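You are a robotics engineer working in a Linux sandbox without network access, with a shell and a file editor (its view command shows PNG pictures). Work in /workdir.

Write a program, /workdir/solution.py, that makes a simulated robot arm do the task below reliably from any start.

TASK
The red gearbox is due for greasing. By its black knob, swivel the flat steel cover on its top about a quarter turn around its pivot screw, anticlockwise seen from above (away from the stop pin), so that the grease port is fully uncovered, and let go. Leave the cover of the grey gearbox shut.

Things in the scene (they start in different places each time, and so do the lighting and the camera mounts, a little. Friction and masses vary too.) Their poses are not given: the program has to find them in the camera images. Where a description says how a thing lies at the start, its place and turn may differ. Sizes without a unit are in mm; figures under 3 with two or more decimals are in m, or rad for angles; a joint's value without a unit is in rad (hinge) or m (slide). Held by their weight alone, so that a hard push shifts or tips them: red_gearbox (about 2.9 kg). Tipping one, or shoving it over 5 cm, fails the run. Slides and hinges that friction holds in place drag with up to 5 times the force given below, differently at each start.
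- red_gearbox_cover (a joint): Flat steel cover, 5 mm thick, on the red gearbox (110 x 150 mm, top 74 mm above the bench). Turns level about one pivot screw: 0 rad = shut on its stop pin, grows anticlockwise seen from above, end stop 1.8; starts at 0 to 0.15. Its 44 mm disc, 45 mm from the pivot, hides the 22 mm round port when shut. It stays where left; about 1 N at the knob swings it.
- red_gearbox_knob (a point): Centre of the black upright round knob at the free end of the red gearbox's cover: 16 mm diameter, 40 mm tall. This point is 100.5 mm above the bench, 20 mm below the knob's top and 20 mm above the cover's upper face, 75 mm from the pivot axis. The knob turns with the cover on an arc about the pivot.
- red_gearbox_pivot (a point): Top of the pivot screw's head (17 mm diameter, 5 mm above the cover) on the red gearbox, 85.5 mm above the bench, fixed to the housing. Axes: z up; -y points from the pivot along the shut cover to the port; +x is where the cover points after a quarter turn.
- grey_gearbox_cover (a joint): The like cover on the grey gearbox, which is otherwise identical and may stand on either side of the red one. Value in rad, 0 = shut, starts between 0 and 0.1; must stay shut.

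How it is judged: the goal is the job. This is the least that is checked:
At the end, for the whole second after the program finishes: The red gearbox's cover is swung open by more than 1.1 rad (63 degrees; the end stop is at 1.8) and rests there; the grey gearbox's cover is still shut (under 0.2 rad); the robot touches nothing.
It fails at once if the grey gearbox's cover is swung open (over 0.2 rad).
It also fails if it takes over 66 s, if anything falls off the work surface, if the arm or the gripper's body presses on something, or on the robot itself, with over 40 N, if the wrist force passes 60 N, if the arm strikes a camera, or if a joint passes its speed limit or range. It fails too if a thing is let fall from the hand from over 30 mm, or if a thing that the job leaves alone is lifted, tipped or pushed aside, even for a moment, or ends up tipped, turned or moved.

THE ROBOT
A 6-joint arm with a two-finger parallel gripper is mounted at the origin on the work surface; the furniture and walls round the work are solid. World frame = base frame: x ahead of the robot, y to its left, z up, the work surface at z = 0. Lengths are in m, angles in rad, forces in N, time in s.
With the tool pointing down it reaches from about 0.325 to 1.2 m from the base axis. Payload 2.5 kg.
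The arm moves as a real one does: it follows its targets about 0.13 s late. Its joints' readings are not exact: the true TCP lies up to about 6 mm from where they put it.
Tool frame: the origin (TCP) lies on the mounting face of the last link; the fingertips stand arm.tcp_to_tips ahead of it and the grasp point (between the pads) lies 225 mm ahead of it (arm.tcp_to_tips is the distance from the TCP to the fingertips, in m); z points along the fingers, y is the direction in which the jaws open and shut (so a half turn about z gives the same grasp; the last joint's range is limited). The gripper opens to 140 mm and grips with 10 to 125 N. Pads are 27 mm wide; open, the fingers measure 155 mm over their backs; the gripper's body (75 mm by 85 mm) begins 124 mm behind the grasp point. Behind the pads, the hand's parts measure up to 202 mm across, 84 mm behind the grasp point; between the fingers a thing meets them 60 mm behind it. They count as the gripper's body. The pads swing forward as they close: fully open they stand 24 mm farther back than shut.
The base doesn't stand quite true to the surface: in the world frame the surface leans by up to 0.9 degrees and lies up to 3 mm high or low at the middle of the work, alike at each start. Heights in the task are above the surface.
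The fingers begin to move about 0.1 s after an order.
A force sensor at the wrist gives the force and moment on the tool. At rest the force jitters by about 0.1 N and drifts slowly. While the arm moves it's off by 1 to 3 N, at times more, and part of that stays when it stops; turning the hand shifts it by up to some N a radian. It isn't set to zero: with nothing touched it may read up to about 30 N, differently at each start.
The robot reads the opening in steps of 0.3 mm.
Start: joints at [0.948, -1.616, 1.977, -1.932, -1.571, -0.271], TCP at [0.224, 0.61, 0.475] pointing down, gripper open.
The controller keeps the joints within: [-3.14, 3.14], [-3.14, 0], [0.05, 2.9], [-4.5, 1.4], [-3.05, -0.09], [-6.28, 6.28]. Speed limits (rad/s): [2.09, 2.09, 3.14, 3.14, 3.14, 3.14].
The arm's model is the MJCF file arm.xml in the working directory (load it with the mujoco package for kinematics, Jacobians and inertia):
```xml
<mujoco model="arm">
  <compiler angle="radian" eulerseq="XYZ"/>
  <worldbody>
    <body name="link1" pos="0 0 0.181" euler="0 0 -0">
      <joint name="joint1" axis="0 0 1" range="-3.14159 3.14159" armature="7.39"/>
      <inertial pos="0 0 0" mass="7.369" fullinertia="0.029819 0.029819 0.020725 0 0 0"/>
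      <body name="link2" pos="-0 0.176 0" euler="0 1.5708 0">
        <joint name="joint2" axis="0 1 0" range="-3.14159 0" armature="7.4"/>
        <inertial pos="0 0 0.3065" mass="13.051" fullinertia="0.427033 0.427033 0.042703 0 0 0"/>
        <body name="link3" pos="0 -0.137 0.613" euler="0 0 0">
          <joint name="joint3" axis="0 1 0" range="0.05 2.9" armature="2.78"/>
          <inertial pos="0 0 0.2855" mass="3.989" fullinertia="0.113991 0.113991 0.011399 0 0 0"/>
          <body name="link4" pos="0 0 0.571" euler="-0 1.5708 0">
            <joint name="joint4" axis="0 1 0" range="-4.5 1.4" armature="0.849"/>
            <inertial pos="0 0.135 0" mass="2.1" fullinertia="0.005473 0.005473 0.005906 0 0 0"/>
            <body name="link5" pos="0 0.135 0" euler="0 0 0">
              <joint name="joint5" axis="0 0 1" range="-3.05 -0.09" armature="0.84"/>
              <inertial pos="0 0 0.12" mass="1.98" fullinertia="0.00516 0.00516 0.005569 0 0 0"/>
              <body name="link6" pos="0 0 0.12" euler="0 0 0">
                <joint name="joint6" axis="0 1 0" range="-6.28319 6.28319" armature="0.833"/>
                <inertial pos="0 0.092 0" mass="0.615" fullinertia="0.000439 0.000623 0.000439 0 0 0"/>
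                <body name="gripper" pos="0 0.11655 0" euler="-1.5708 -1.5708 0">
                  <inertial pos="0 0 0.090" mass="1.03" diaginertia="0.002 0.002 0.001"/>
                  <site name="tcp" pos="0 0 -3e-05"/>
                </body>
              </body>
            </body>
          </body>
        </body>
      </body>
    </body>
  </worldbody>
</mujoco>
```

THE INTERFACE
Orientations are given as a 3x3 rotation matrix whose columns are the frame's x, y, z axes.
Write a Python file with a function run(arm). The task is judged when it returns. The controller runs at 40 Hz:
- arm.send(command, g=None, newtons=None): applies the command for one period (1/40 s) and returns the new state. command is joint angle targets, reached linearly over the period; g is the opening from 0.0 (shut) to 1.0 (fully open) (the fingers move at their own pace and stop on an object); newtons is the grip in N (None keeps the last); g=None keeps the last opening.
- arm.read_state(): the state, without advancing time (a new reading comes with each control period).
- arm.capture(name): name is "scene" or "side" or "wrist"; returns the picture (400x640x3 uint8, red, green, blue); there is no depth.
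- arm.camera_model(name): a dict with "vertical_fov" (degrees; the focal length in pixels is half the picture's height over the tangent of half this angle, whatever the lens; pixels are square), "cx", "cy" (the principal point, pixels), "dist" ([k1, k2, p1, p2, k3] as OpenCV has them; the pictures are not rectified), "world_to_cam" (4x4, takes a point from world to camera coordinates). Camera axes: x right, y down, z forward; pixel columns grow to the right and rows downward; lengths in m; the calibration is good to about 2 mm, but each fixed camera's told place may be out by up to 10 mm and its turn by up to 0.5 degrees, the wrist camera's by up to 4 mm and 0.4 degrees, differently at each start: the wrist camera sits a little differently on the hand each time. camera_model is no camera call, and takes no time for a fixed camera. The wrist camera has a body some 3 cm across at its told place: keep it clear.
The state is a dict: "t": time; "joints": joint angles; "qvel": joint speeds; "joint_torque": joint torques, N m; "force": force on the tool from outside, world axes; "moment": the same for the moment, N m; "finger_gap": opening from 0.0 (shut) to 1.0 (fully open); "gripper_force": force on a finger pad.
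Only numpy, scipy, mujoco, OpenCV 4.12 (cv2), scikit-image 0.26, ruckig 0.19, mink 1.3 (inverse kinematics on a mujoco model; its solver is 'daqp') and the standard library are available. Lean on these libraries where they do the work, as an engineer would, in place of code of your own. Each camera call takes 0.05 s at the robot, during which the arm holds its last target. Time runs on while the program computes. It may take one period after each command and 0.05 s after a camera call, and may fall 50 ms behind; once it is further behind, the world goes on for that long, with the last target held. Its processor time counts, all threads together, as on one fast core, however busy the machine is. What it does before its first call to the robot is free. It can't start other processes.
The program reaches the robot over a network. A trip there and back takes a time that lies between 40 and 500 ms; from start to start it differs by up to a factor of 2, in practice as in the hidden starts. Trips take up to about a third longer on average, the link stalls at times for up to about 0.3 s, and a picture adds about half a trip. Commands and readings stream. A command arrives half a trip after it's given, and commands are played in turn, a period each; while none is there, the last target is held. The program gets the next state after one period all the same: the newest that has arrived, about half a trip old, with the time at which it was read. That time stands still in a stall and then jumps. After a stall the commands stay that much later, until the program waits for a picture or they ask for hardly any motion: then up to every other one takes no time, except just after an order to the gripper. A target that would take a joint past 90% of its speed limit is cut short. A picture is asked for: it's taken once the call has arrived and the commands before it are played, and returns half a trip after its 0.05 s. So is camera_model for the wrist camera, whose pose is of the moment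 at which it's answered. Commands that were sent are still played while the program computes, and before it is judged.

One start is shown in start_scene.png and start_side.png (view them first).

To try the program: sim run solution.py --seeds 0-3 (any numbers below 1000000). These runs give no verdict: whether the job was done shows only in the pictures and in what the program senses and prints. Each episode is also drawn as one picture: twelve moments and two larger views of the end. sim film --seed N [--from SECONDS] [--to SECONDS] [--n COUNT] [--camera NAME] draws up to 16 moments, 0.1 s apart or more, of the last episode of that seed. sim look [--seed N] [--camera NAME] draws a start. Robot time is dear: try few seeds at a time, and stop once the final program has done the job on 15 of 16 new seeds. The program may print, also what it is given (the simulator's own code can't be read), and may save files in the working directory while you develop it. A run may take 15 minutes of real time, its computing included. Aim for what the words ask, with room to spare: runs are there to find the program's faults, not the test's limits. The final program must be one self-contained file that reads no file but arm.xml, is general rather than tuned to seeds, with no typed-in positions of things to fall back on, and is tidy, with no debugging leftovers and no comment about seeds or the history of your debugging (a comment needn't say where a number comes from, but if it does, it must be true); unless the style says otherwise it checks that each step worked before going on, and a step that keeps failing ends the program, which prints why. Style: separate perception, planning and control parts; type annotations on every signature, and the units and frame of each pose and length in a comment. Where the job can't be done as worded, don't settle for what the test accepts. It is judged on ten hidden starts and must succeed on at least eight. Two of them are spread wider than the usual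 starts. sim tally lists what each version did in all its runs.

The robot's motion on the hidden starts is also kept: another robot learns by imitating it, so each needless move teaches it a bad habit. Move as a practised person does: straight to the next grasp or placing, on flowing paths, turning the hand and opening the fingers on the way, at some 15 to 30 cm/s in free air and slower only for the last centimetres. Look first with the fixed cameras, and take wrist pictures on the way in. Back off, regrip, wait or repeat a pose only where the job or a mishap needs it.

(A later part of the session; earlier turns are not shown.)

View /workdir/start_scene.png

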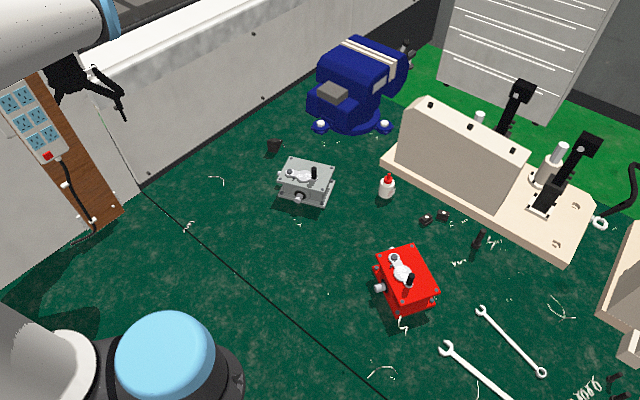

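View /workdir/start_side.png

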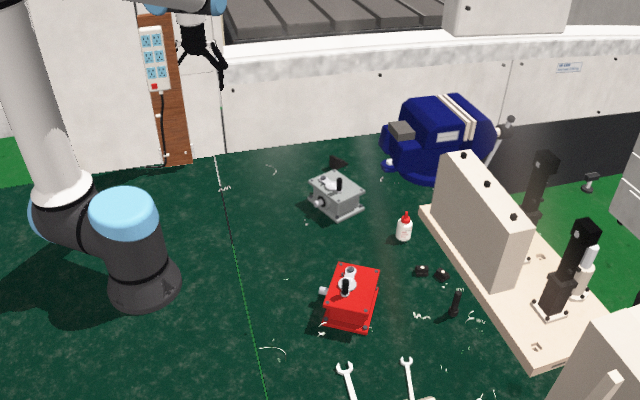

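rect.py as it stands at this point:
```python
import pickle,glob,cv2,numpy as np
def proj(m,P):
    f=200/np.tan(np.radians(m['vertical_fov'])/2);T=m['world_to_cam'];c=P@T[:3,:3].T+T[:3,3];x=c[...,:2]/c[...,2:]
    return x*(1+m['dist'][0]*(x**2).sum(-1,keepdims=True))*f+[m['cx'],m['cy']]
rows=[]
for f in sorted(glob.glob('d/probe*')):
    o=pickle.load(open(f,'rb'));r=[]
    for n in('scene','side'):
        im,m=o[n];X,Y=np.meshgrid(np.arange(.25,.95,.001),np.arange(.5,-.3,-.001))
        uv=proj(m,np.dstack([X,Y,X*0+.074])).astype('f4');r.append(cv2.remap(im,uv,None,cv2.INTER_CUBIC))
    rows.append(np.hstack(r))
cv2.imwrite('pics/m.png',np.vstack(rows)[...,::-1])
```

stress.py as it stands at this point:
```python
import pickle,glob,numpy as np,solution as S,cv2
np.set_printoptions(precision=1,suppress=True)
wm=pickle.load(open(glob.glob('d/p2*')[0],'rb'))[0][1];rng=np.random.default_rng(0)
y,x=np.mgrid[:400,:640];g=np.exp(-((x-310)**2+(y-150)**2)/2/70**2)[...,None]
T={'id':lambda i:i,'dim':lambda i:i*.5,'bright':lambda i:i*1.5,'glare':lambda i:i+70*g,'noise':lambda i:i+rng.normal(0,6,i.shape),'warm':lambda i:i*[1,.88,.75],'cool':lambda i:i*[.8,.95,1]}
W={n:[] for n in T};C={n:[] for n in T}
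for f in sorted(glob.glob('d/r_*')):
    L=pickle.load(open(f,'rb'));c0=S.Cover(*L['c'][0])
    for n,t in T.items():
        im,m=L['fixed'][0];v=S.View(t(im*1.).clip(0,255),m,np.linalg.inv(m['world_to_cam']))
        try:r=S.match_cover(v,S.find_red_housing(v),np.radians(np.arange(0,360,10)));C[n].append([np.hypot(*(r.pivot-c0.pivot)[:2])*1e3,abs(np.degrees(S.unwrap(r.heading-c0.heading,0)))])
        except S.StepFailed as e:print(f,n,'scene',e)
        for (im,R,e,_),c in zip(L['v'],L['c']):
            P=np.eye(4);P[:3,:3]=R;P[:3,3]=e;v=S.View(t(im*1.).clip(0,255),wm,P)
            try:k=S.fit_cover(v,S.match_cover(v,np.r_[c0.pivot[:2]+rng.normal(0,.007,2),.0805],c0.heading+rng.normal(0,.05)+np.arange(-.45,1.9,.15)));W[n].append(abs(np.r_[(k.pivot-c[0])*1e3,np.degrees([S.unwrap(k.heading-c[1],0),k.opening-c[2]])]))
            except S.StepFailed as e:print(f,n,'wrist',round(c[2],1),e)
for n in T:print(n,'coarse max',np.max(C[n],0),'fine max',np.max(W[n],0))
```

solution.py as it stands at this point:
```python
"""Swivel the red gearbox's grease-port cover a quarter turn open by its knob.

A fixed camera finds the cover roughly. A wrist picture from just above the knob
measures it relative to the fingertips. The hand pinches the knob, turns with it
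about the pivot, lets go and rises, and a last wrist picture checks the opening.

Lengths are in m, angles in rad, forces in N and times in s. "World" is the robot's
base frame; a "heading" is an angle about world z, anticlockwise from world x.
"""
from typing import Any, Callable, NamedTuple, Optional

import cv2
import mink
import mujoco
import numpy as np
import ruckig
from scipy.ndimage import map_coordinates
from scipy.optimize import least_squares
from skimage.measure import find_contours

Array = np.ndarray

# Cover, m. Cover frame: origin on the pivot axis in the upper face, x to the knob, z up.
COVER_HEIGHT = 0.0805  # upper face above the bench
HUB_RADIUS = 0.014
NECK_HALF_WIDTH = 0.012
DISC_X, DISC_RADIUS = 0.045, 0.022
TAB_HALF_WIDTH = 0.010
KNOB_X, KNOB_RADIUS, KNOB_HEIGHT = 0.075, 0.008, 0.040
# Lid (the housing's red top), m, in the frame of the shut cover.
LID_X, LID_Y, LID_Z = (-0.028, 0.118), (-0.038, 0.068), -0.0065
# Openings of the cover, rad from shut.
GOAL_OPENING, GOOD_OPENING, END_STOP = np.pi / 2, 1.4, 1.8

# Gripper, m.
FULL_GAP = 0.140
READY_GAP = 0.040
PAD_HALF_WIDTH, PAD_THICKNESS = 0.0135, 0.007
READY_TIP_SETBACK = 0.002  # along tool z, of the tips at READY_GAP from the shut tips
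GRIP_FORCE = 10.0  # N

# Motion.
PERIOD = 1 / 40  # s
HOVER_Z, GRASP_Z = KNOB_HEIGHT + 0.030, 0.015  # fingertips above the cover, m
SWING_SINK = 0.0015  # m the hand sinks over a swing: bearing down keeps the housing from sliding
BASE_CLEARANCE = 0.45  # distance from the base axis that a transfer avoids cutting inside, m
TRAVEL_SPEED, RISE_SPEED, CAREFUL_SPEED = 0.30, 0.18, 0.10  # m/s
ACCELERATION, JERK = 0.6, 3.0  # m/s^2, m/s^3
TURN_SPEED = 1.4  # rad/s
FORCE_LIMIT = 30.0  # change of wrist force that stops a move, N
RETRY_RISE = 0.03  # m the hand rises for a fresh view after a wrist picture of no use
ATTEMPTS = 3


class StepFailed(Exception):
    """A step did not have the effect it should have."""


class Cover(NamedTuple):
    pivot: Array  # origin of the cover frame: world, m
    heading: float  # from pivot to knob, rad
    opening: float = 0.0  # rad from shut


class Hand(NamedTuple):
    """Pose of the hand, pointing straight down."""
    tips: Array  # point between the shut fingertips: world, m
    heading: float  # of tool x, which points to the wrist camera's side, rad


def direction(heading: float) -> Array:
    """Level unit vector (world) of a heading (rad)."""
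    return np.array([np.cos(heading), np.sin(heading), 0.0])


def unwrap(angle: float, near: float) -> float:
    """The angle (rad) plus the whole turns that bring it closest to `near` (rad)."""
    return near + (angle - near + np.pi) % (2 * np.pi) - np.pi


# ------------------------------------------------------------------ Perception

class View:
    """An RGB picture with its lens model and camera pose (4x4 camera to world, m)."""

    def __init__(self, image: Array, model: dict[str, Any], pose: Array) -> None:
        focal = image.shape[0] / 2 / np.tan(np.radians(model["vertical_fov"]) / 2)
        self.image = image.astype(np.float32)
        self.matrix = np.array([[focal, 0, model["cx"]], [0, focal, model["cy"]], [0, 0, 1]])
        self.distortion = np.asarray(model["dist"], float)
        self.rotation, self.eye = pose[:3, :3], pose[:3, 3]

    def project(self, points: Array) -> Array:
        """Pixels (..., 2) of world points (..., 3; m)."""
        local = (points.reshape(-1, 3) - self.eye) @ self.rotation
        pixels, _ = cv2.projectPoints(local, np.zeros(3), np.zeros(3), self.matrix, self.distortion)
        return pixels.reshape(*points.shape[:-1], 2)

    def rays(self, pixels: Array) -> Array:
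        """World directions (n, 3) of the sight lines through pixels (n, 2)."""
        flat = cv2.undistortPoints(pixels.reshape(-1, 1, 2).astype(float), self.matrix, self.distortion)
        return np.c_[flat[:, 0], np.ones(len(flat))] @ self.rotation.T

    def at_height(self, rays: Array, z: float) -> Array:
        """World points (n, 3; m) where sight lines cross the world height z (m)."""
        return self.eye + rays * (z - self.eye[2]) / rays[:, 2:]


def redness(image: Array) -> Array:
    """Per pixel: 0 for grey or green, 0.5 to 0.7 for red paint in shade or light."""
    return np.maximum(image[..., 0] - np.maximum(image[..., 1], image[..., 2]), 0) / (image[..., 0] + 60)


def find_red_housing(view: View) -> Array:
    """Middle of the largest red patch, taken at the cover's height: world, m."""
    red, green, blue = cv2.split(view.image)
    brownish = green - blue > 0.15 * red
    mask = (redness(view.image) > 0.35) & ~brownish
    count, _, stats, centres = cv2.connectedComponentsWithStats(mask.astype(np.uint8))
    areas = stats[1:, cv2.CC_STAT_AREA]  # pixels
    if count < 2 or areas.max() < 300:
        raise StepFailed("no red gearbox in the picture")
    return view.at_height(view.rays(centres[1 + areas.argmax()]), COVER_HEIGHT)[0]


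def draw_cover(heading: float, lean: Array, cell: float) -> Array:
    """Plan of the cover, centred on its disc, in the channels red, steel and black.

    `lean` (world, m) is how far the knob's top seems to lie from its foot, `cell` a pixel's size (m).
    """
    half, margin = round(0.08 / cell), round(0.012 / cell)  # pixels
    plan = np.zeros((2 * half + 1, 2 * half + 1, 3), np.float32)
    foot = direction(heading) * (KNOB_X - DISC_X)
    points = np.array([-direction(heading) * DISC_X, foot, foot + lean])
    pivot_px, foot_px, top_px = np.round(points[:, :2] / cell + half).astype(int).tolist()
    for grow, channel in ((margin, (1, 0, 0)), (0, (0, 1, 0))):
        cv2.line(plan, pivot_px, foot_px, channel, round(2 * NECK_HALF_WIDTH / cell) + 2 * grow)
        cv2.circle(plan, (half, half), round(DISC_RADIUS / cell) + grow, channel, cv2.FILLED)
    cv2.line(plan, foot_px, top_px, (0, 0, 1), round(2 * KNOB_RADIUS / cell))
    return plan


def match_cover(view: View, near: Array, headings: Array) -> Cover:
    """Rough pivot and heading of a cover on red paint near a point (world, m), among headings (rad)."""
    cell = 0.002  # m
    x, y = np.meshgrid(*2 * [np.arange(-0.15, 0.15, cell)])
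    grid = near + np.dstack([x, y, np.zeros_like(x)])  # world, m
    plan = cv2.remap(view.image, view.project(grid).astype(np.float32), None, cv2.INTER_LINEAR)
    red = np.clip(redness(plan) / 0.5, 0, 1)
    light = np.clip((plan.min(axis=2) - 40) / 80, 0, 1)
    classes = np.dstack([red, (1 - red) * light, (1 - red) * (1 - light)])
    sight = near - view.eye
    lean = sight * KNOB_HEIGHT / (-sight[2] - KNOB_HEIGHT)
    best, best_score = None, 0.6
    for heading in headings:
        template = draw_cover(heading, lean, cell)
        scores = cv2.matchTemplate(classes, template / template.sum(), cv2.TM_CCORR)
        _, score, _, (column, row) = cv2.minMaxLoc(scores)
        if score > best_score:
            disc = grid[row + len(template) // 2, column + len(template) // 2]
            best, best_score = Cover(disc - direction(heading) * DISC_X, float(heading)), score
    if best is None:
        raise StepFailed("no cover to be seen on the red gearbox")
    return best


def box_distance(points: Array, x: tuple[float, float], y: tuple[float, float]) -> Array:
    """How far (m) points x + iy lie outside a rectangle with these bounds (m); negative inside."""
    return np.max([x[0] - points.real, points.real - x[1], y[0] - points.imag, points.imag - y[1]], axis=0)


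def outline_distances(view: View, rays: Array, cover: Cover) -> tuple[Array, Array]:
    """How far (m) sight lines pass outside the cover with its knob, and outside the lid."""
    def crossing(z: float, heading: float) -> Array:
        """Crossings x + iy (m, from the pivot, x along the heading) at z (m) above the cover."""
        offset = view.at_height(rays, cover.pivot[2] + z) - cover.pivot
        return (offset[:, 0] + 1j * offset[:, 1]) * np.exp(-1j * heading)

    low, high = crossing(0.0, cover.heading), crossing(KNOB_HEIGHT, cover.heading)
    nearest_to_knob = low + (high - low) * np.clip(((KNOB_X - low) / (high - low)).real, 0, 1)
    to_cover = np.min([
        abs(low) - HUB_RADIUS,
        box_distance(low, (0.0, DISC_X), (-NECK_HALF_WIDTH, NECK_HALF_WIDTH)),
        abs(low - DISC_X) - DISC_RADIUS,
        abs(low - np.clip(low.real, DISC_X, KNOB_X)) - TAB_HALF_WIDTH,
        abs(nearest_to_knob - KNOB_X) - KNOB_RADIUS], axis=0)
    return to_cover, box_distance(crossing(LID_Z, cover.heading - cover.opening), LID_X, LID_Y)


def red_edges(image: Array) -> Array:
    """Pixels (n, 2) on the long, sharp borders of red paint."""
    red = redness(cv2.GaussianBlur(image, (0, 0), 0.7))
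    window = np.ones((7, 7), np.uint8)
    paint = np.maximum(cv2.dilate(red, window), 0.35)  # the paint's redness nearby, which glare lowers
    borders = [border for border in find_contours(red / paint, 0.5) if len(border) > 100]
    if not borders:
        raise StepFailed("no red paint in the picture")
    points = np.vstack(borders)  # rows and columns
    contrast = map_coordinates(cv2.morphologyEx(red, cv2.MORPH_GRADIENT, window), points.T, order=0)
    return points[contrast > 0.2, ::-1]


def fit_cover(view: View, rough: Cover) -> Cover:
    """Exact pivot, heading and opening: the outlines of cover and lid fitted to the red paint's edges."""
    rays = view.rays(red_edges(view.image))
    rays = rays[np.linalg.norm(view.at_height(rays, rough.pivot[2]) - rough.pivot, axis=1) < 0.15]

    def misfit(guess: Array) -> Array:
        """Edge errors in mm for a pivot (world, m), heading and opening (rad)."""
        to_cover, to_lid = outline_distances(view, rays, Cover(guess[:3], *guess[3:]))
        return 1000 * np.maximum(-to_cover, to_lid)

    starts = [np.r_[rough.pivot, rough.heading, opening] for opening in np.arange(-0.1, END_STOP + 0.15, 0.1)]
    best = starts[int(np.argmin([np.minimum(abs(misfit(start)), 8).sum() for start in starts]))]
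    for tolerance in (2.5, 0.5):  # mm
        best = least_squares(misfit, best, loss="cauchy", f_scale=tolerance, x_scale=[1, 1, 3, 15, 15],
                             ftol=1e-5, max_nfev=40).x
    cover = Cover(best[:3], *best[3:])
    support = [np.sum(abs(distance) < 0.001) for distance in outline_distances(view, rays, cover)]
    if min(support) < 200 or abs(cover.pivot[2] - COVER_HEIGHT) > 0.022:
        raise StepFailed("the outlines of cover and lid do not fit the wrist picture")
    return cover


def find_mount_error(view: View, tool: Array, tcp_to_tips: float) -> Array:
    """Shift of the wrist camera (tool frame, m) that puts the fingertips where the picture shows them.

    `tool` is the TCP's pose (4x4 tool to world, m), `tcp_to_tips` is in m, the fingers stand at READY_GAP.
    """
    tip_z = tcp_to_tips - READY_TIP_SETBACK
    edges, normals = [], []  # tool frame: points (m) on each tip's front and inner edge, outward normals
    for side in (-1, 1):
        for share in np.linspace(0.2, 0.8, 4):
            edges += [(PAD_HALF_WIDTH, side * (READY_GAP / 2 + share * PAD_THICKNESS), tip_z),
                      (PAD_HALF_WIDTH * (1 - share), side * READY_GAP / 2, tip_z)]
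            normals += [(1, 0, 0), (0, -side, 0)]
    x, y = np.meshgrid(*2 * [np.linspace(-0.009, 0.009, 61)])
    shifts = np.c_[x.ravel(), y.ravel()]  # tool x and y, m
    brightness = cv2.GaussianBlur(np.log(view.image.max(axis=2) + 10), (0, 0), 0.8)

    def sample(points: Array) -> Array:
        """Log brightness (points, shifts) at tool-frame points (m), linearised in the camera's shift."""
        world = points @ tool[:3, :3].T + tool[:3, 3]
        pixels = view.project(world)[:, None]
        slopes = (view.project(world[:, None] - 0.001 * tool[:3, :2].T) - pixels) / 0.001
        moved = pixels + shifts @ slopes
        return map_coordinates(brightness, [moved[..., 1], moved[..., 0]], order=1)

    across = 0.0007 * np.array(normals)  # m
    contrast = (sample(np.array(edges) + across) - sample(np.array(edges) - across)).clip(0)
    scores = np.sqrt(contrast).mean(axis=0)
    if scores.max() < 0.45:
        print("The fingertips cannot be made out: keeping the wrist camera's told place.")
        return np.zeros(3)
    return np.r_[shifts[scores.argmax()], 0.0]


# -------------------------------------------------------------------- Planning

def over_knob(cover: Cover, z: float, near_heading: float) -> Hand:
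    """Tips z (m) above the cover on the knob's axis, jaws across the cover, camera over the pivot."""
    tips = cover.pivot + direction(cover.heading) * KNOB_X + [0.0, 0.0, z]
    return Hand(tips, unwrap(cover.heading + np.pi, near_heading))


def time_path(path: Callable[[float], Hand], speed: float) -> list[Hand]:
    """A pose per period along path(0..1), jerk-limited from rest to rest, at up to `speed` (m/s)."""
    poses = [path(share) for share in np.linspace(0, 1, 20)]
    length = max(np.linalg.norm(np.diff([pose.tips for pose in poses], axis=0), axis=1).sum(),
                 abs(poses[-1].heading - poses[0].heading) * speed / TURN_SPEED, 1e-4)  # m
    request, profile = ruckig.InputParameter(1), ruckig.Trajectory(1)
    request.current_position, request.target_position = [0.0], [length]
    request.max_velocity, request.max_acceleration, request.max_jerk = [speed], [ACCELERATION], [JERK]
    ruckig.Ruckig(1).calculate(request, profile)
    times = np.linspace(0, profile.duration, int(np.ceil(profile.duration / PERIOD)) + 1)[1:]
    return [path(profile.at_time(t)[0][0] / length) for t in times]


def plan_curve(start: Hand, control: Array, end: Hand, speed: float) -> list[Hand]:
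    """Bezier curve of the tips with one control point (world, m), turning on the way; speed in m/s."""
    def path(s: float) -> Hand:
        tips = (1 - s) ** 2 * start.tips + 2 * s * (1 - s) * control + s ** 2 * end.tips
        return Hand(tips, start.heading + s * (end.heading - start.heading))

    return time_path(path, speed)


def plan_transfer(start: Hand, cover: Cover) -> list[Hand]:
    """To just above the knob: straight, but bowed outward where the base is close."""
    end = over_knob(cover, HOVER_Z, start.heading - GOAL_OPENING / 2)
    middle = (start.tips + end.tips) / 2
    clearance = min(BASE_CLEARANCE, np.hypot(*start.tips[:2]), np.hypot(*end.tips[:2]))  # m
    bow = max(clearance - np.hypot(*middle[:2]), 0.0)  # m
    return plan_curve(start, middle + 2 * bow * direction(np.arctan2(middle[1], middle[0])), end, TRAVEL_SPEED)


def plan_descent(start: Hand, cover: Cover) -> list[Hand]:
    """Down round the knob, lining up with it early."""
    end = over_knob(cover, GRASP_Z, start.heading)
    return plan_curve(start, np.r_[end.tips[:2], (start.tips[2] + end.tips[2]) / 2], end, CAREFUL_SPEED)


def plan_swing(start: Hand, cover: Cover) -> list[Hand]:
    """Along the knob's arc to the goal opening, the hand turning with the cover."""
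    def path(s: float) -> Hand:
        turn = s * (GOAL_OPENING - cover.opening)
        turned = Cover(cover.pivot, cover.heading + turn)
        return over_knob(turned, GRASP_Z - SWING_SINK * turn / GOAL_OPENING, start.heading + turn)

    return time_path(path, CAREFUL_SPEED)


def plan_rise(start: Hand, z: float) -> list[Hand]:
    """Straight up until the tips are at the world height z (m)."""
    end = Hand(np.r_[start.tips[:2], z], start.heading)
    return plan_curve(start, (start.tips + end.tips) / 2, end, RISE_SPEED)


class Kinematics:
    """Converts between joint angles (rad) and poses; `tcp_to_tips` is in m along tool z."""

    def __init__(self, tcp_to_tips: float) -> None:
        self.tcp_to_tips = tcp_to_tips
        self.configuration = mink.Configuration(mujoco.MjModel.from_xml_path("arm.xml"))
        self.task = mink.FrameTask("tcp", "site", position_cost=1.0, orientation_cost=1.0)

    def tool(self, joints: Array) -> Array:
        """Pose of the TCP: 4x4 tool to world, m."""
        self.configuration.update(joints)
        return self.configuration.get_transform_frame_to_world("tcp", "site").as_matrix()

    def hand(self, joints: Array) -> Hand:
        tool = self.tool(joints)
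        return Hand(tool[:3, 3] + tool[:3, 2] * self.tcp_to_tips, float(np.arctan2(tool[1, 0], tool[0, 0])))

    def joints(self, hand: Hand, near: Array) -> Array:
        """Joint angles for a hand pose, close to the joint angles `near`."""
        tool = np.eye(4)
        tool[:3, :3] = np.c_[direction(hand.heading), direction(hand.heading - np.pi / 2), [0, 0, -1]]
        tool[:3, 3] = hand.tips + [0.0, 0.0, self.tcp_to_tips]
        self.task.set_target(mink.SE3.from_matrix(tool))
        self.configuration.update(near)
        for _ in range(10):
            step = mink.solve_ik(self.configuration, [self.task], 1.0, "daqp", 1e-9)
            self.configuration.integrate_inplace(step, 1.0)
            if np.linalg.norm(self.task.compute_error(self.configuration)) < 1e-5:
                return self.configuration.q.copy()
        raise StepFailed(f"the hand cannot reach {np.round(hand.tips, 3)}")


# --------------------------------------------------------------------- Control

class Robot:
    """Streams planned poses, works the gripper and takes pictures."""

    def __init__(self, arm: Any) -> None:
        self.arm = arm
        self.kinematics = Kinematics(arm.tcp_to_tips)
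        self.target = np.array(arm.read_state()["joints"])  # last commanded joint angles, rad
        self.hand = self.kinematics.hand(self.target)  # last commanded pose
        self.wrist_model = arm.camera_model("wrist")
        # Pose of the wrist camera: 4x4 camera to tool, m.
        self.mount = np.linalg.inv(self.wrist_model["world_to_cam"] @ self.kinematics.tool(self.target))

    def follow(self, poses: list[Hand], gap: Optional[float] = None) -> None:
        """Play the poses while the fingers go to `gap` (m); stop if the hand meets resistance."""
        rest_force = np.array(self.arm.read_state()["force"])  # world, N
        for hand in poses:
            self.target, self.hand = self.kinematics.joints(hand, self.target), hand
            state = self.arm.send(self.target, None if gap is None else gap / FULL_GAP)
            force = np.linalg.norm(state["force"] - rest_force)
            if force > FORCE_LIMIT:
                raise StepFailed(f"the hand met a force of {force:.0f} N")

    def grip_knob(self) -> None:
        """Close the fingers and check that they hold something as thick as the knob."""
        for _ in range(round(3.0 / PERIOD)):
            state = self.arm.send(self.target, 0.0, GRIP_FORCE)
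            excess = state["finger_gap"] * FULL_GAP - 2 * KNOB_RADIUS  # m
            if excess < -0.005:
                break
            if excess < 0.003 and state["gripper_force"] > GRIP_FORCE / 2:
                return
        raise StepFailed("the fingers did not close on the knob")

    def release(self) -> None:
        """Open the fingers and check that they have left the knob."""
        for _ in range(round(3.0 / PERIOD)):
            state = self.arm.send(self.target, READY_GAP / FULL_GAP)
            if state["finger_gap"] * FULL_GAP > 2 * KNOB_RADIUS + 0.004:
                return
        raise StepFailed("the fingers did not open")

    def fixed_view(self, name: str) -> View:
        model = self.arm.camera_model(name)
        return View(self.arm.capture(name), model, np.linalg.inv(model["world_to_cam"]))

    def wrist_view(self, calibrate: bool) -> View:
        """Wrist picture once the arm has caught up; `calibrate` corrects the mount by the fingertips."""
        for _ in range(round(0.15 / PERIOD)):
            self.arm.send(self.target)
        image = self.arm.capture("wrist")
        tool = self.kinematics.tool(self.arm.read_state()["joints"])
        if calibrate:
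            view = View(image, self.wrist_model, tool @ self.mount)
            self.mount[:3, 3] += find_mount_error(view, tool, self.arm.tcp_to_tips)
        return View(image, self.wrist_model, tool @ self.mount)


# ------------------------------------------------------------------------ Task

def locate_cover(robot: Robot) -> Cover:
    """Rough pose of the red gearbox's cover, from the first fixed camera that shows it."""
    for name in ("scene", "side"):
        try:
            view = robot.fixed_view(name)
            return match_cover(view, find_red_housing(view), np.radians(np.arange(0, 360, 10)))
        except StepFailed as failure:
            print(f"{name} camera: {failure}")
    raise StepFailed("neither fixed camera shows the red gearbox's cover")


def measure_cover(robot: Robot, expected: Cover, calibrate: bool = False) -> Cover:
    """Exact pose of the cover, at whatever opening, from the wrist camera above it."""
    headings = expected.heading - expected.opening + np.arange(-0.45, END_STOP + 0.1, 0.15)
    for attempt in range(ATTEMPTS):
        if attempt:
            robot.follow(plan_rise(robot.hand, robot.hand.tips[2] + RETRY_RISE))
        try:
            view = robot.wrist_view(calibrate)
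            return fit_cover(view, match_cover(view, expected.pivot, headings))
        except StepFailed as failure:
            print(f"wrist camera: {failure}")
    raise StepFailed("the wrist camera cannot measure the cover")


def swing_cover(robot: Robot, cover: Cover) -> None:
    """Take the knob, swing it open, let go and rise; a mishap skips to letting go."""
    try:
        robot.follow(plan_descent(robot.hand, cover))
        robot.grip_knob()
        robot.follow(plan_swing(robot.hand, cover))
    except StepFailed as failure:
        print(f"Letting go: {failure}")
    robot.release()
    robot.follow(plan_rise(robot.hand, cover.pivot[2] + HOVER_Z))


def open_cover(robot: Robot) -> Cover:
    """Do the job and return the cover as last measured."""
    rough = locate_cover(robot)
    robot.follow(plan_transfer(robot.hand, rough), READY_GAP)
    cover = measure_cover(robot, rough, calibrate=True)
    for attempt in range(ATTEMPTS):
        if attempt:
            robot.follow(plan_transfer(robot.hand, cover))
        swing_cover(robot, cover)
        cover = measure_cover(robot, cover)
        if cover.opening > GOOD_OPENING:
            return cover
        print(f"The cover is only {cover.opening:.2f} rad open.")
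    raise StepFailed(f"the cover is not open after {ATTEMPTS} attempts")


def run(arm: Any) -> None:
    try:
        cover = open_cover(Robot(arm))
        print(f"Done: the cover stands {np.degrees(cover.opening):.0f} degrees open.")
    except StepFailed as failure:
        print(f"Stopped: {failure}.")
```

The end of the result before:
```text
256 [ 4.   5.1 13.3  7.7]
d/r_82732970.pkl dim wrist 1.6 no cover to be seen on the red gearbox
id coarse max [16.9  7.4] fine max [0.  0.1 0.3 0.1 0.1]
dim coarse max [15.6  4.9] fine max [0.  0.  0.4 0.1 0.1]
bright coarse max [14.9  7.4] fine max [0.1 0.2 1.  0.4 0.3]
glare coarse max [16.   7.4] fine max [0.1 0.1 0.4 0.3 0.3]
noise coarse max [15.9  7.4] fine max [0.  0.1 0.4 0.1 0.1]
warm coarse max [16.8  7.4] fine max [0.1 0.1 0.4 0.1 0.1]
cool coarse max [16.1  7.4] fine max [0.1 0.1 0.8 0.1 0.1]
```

```bash
cd /workdir; python - <<'E'
s=open('solution.py').read()
def R(a,b):
    global s
    assert s.count(a)==1,a
    s=s.replace(a,b)
R("headings: Array) -> Cover","headings: Array, least_score: float) -> Cover")
R("None, 0.6\n","None, least_score\n")
R("np.radians(np.arange(0, 360, 10)))","np.radians(np.arange(0, 360, 10)), least_score=0.6)")
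R("expected.pivot, headings))","expected.pivot, headings, least_score=0.45))")
R("    def hand(self, joints: Array) -> Hand:\n",'    def hand(self, joints: Array) -> Hand:\n        """Pose of the hand (world) at these joint angles."""\n')
R("    def fixed_view(self, name: str) -> View:\n",'    def fixed_view(self, name: str) -> View:\n        """Picture from a fixed camera."""\n')
open('solution.py','w').write(s)
E
python stress.py | head -3
cat solution.py tail.py - > fault.py <<'E'
_n={'sw':0,'fit':0,'red':0};_ps=plan_swing;_f2=fit_cover;_fr=find_red_housing
def plan_swing(s,c):
    _n['sw']+=1
    return _ps(s,c._replace(opening=.9) if _n['sw']==1 else c)
def fit_cover(v,r):
    _n['fit']+=1
    if _n['fit']==1:raise StepFailed('injected')
    return _f2(v,r)
def find_red_housing(v):
    _n['red']+=1
    if _n['red']==1:raise StepFailed('injected')
    return _fr(v)
E
sim run fault.py --seeds 0-1
```

```text
seed 0: ran (21.81 s, 0.38 s of it while the program computed)
  peaks (forces smoothed over 0.04 s; joint_speed as a share of its limit): {'wrist_N': 7.93, 'joint_speed': 0.41}
  printed:
    scene camera: injected
    pic t 5.8667 lag 2e-05
    mount [ 3.3 -0.6  0. ]
    wrist camera: injected
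    pic t 7.5917 lag 4e-05
    mount [0. 0. 0.]
    fit [574.8 232.1  70.6] shut 243.79 open 0.142 n 144
    pic t 13.5583 lag 2e-05
    fit [574.8 231.9  71.9] shut 243.83 open 0.802 n 337
    The cover is only 0.80 rad open.
    pic t 19.3167 lag 1e-05
    fit [574.8 231.8  72.7] shut 243.84 open 1.559 n 528
    Done: the cover stands 89 degrees open.
    d/r_82071769.pkl
seed 1: ran (22.61 s, 0.37 s of it while the program computed)
  peaks (forces smoothed over 0.04 s; joint_speed as a share of its limit): {'wrist_N': 8.42, 'joint_speed': 0.37}
  printed:
    scene camera: injected
    pic t 6.9667 lag 3e-05
    mount [2.7 3.  0. ]
    wrist camera: injected
    pic t 8.6833 lag 1e-05
    mount [-0.3  0.   0. ]
    fit [ 538.5 -199.3   72.8] shut 286.94 open 0.003 n 197
    pic t 14.3 lag 1e-05
    fit [ 538.2 -199.2   73.2] shut 286.94 open 0.661 n 385
    The cover is only 0.66 rad open.
    pic t 20.1583 lag 1e-05
    fit [ 538.  -198.9   73.2] shut 286.9 open 1.557 n 580
    Done: the cover stands 89 degrees open.
    d/r_81284671.pkl
seed 0 drawn, picture: /workdir/pics/film_23_0.png
seed 1 drawn, picture: /workdir/pics/film_23_1.png
2 run
Traceback (most recent call last):
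  File "/workdir/stress.py", line 11, in <module>
    try:r=S.match_cover(v,S.find_red_housing(v),np.radians(np.arange(0,360,10)));C[n].append([np.hypot(*(r.pivot-c0.pivot)[:2])*1e3,abs(np.degrees(S.unwrap(r.heading-c0.heading,0)))])
          ~~~~~~~~~~~~~^^^^^^^^^^^^^^^^^^^^^^^^^^^^^^^^^^^^^^^^^^^^^^^^^^^^^^^^^
TypeError: match_cover() missing 1 required positional argument: 'least_score'
```

```bash
cd /workdir; sed -i 's/np.arange(0,360,10)))/np.arange(0,360,10)),.6)/; s/np.arange(-.45,1.9,.15))/np.arange(-.45,1.9,.15),.45)/' stress.py moved.py; python stress.py; md5sum solution.py; sim run solution.py --seeds 100-107 | grep -v printed
cat > ends.py <<'E'
import cv2,glob,sys,numpy as np
a=int(sys.argv[1]);I=[cv2.resize(cv2.imread(glob.glob(f'pics/film_*_{s}.png')[0])[675:],None,fx=.8,fy=.8,interpolation=cv2.INTER_AREA) for s in range(a,a+8)]
cv2.imwrite('pics/m.png',np.vstack([np.hstack(I[k:k+2]) for k in range(0,8,2)]))
E
python ends.py 100
```

View /workdir/pics/m.png

```text
id coarse max [16.9  7.4] fine max [0.  0.1 0.3 0.1 0.1]
dim coarse max [15.6  4.9] fine max [0.  0.  0.4 0.1 0.1]
bright coarse max [14.9  7.4] fine max [0.1 0.2 1.  0.4 0.3]
glare coarse max [16.   7.4] fine max [0.1 0.1 0.4 0.3 0.3]
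noise coarse max [15.9  7.4] fine max [0.  0.1 0.4 0.1 0.1]
warm coarse max [16.8  7.4] fine max [0.1 0.1 0.4 0.1 0.1]
cool coarse max [16.1  7.4] fine max [0.1 0.1 0.8 0.1 0.1]
0a053c424cae6d4e63436e3fdc7a1709  solution.py
seed 100: ran (12.59 s, 0.22 s of it while the program computed)
  peaks (forces smoothed over 0.04 s; joint_speed as a share of its limit): {'wrist_N': 17.92, 'joint_speed': 0.39}
    Done: the cover stands 89 degrees open.
seed 101: ran (13.82 s, 0.22 s of it while the program computed)
  peaks (forces smoothed over 0.04 s; joint_speed as a share of its limit): {'wrist_N': 19.1, 'joint_speed': 0.37}
    Done: the cover stands 89 degrees open.
seed 102: ran (10.78 s, 0.21 s of it while the program computed)
  peaks (forces smoothed over 0.04 s; joint_speed as a share of its limit): {'wrist_N': 11.37, 'joint_speed': 0.38}
    Done: the cover stands 89 degrees open.
seed 103: ran (13.73 s, 0.22 s of it while the program computed)
  peaks (forces smoothed over 0.04 s; joint_speed as a share of its limit): {'wrist_N': 13.17, 'joint_speed': 0.36}
    Done: the cover stands 88 degrees open.
seed 104: ran (12.57 s, 0.21 s of it while the program computed)
  peaks (forces smoothed over 0.04 s; joint_speed as a share of its limit): {'wrist_N': 20.16, 'joint_speed': 0.39}
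    Done: the cover stands 90 degrees open.
seed 105: ran (12.38 s, 0.22 s of it while the program computed)
  peaks (forces smoothed over 0.04 s; joint_speed as a share of its limit): {'wrist_N': 7.96, 'joint_speed': 0.39}
    Done: the cover stands 90 degrees open.
seed 106: ran (13.99 s, 0.22 s of it while the program computed)
  peaks (forces smoothed over 0.04 s; joint_speed as a share of its limit): {'wrist_N': 9.13, 'joint_speed': 0.37}
    Done: the cover stands 88 degrees open.
seed 107: ran (11.63 s, 0.22 s of it while the program computed)
  peaks (forces smoothed over 0.04 s; joint_speed as a share of its limit): {'wrist_N': 7.56, 'joint_speed': 0.36}
    Done: the cover stands 89 degrees open.
seed 100 drawn, picture: /workdir/pics/film_31_100.png
seed 101 drawn, picture: /workdir/pics/film_31_101.png
seed 102 drawn, picture: /workdir/pics/film_31_102.png
seed 103 drawn, picture: /workdir/pics/film_31_103.png
seed 104 drawn, picture: /workdir/pics/film_31_104.png
seed 105 drawn, picture: /workdir/pics/film_31_105.png
seed 106 drawn, picture: /workdir/pics/film_31_106.png
seed 107 drawn, picture: /workdir/pics/film_31_107.png
8 run
```

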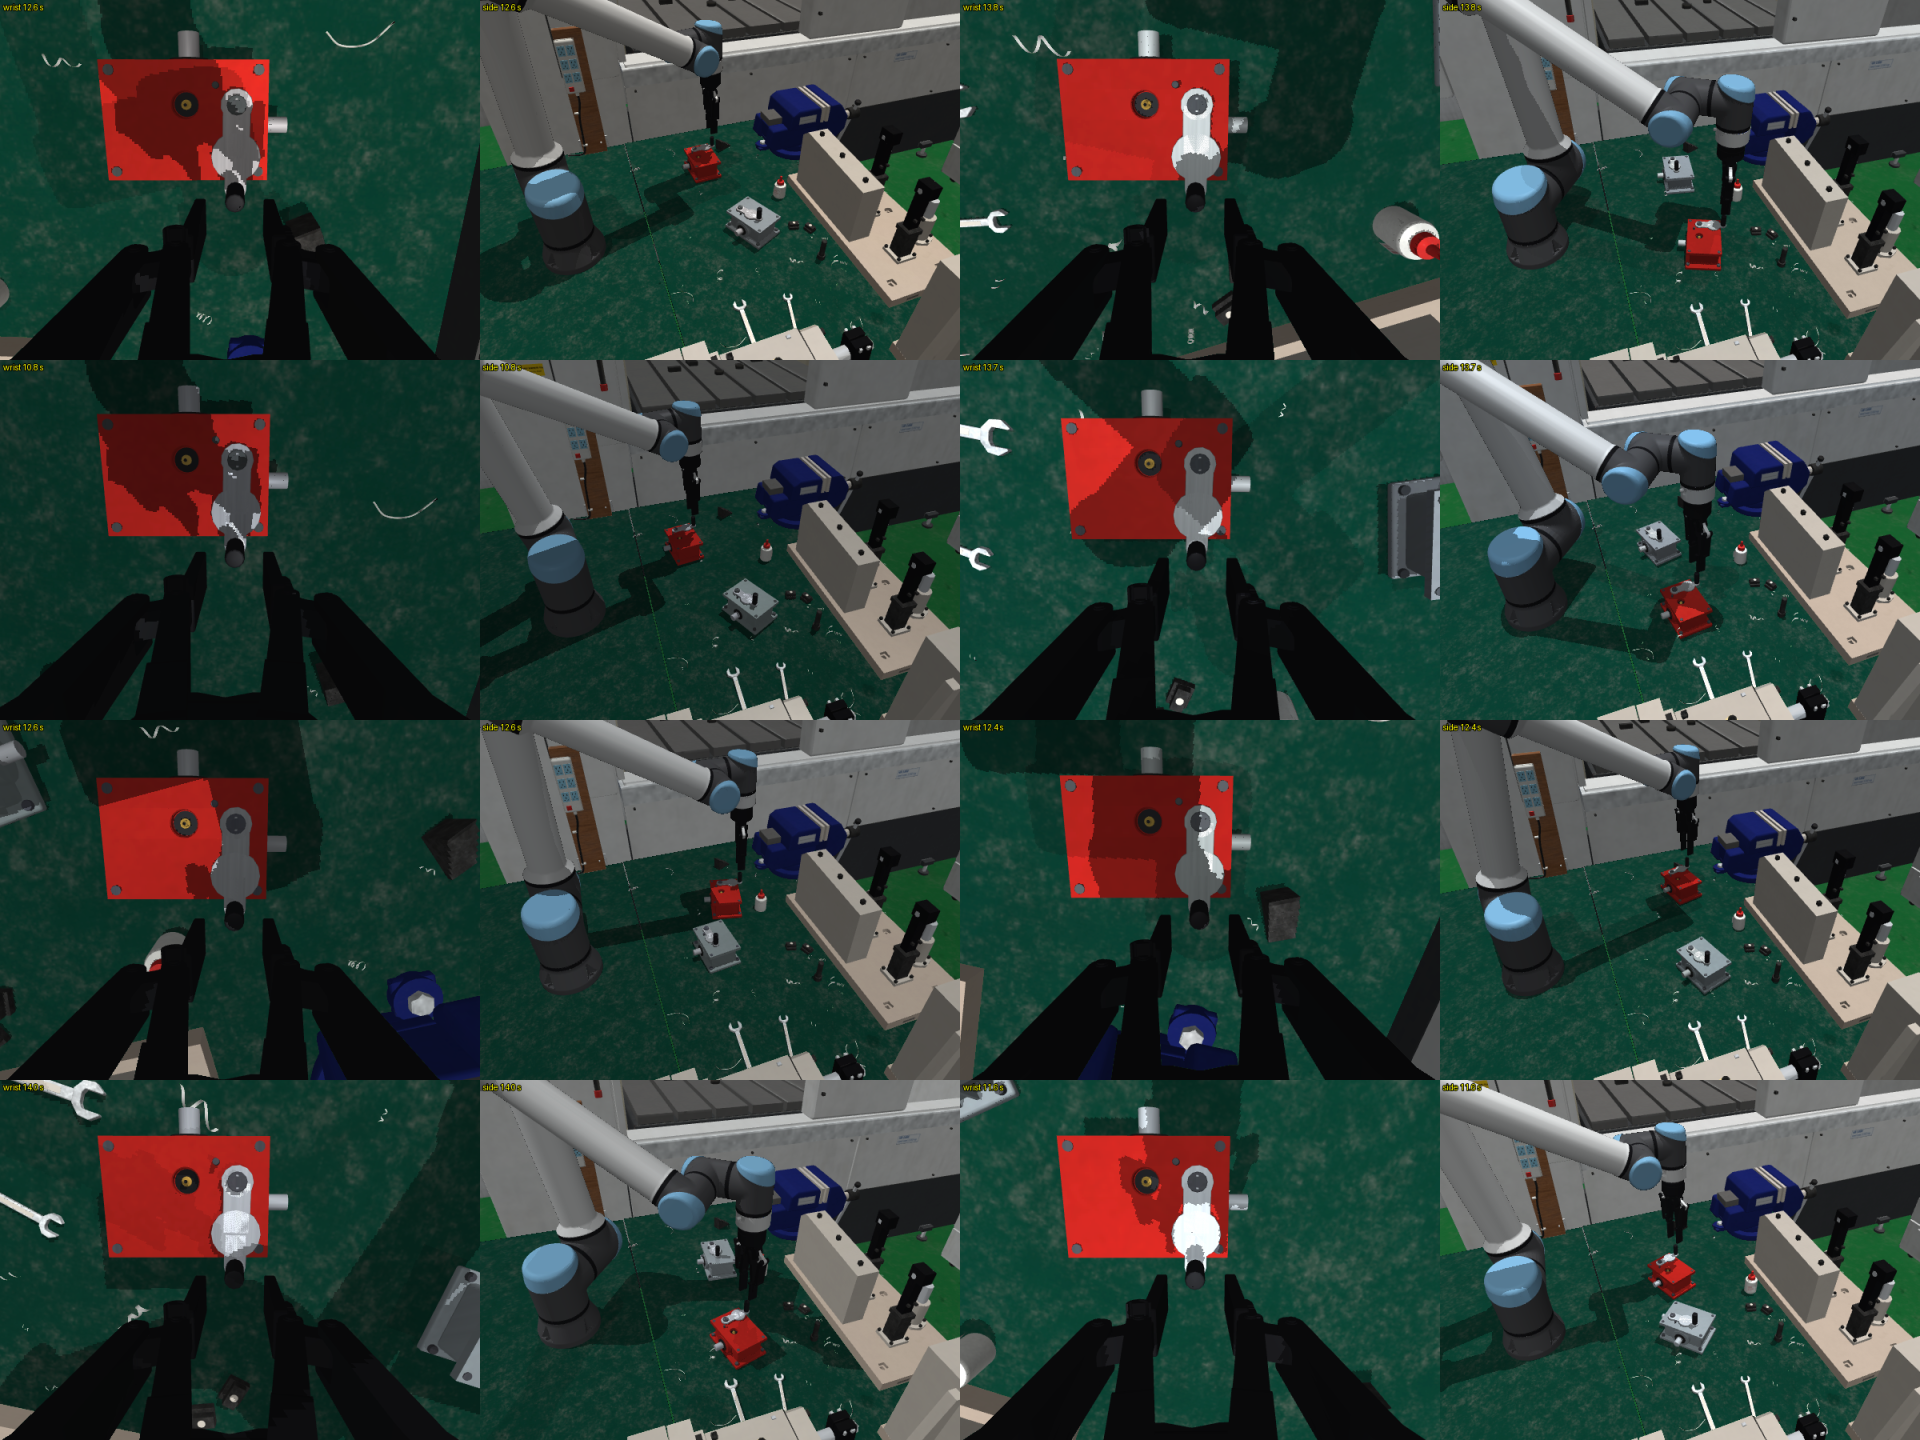

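```bash
cd /workdir; md5sum solution.py; sim run solution.py --seeds 108-115 | grep -vE 'printed|drawn'; python ends.py 108; sim tally
```

View /workdir/pics/m.png

```text
0a053c424cae6d4e63436e3fdc7a1709  solution.py
seed 108: ran (11.65 s, 0.23 s of it while the program computed)
  peaks (forces smoothed over 0.04 s; joint_speed as a share of its limit): {'wrist_N': 6.78, 'joint_speed': 0.38}
    Done: the cover stands 88 degrees open.
seed 109: ran (13.88 s, 0.23 s of it while the program computed)
  peaks (forces smoothed over 0.04 s; joint_speed as a share of its limit): {'wrist_N': 20.2, 'joint_speed': 0.36}
    Done: the cover stands 88 degrees open.
seed 110: ran (12.59 s, 0.21 s of it while the program computed)
  peaks (forces smoothed over 0.04 s; joint_speed as a share of its limit): {'wrist_N': 19.2, 'joint_speed': 0.37}
    Done: the cover stands 89 degrees open.
seed 111: ran (11.89 s, 0.23 s of it while the program computed)
  peaks (forces smoothed over 0.04 s; joint_speed as a share of its limit): {'wrist_N': 10.6, 'joint_speed': 0.38}
    Done: the cover stands 90 degrees open.
seed 112: ran (12.34 s, 0.25 s of it while the program computed)
  peaks (forces smoothed over 0.04 s; joint_speed as a share of its limit): {'wrist_N': 20.21, 'joint_speed': 0.42}
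    Done: the cover stands 90 degrees open.
seed 113: ran (12.93 s, 0.25 s of it while the program computed)
  peaks (forces smoothed over 0.04 s; joint_speed as a share of its limit): {'wrist_N': 16.38, 'joint_speed': 0.37}
    Done: the cover stands 89 degrees open.
seed 114: ran (11.68 s, 0.23 s of it while the program computed)
  peaks (forces smoothed over 0.04 s; joint_speed as a share of its limit): {'wrist_N': 8.13, 'joint_speed': 0.36}
    Done: the cover stands 89 degrees open.
seed 115: ran (12.32 s, 0.23 s of it while the program computed)
  peaks (forces smoothed over 0.04 s; joint_speed as a share of its limit): {'wrist_N': 7.94, 'joint_speed': 0.36}
    Done: the cover stands 88 degrees open.
8 run
version 1, probe.py: 2 runs, on seeds 0-1; peak wrist force 0 N, highest fall 0 mm, largest shift of a thing to be left alone 0 mm
version 2, probe2.py: 3 runs, on seeds 0-2; peak wrist force 3 N, highest fall 0 mm, largest shift of a thing to be left alone 0 mm
version 3, dev.py: 3 runs, on seeds 3-5; peak wrist force 6 N, highest fall 0 mm, largest shift of a thing to be left alone 0 mm
version 4, dev.py: 2 runs, on seeds 3-4; peak wrist force 6 N, highest fall 0 mm, largest shift of a thing to be left alone 0 mm
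version 5, dev.py: 2 runs, on seeds 3-4; peak wrist force 7 N, highest fall 0 mm, largest shift of a thing to be left alone 0 mm
version 6, dev.py: 2 runs, on seeds 3-4; peak wrist force 6 N, highest fall 0 mm, largest shift of a thing to be left alone 0 mm
version 7, dev.py: 2 runs, on seeds 3-4; peak wrist force 22 N, highest fall 0 mm, largest shift of a thing to be left alone 0 mm
version 8, dev.py: 5 runs, on seeds 10-14; peak wrist force 20 N, highest fall 0 mm, largest shift of a thing to be left alone 0 mm
version 9, fault.py: 2 runs, on seeds 0-1; peak wrist force 8 N, highest fall 0 mm, largest shift of a thing to be left alone 0 mm
version 10, solution.py as it stands: 16 runs, on seeds 100-115; peak wrist force 20 N, highest fall 0 mm, largest shift of a thing to be left alone 0 mm
```

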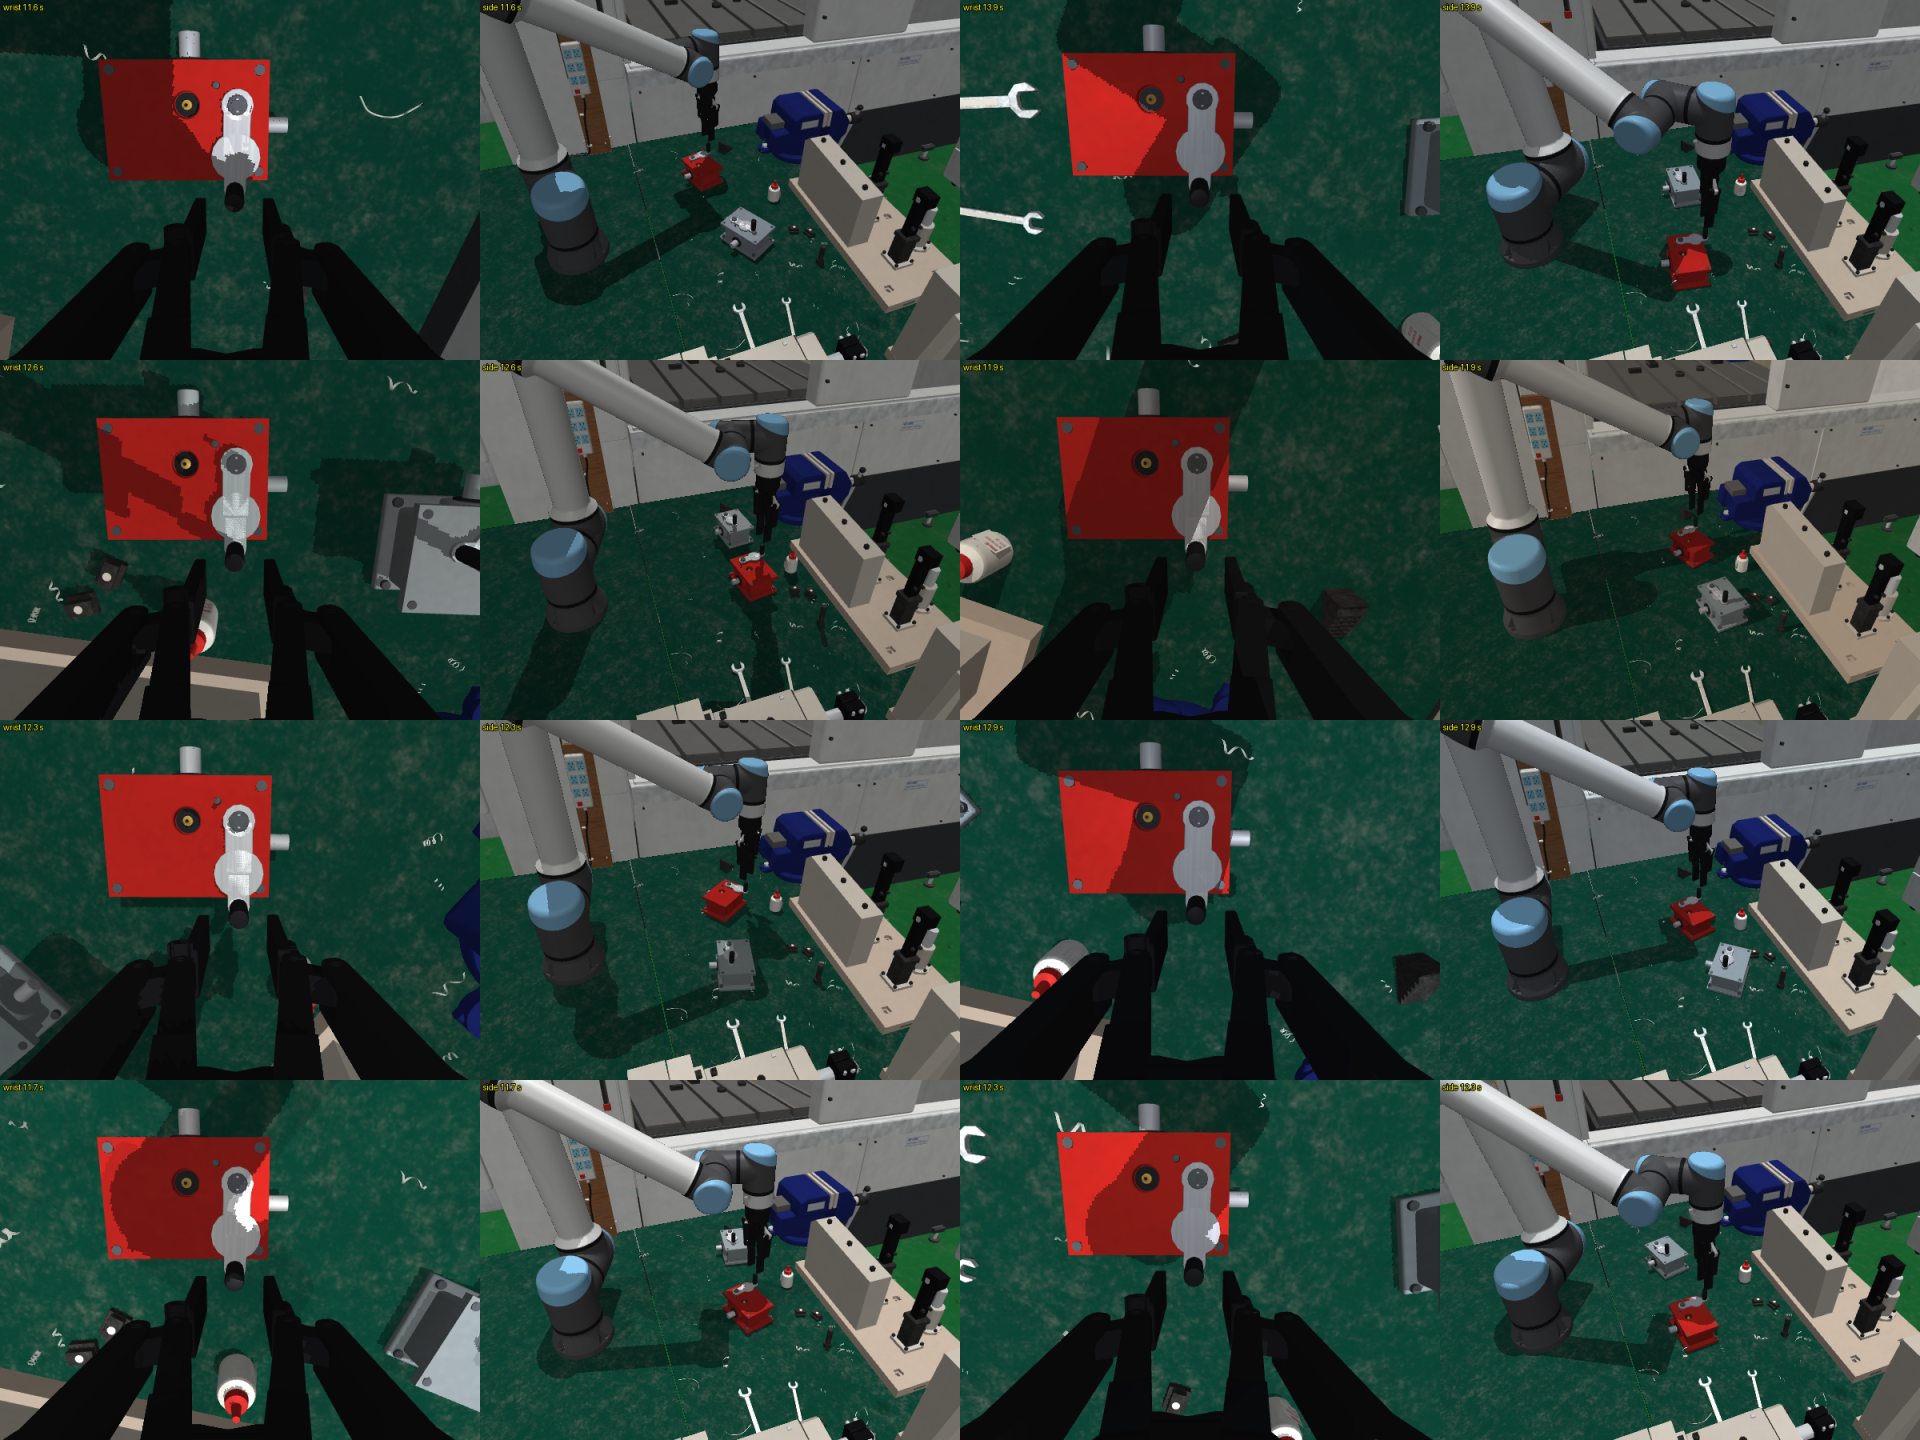

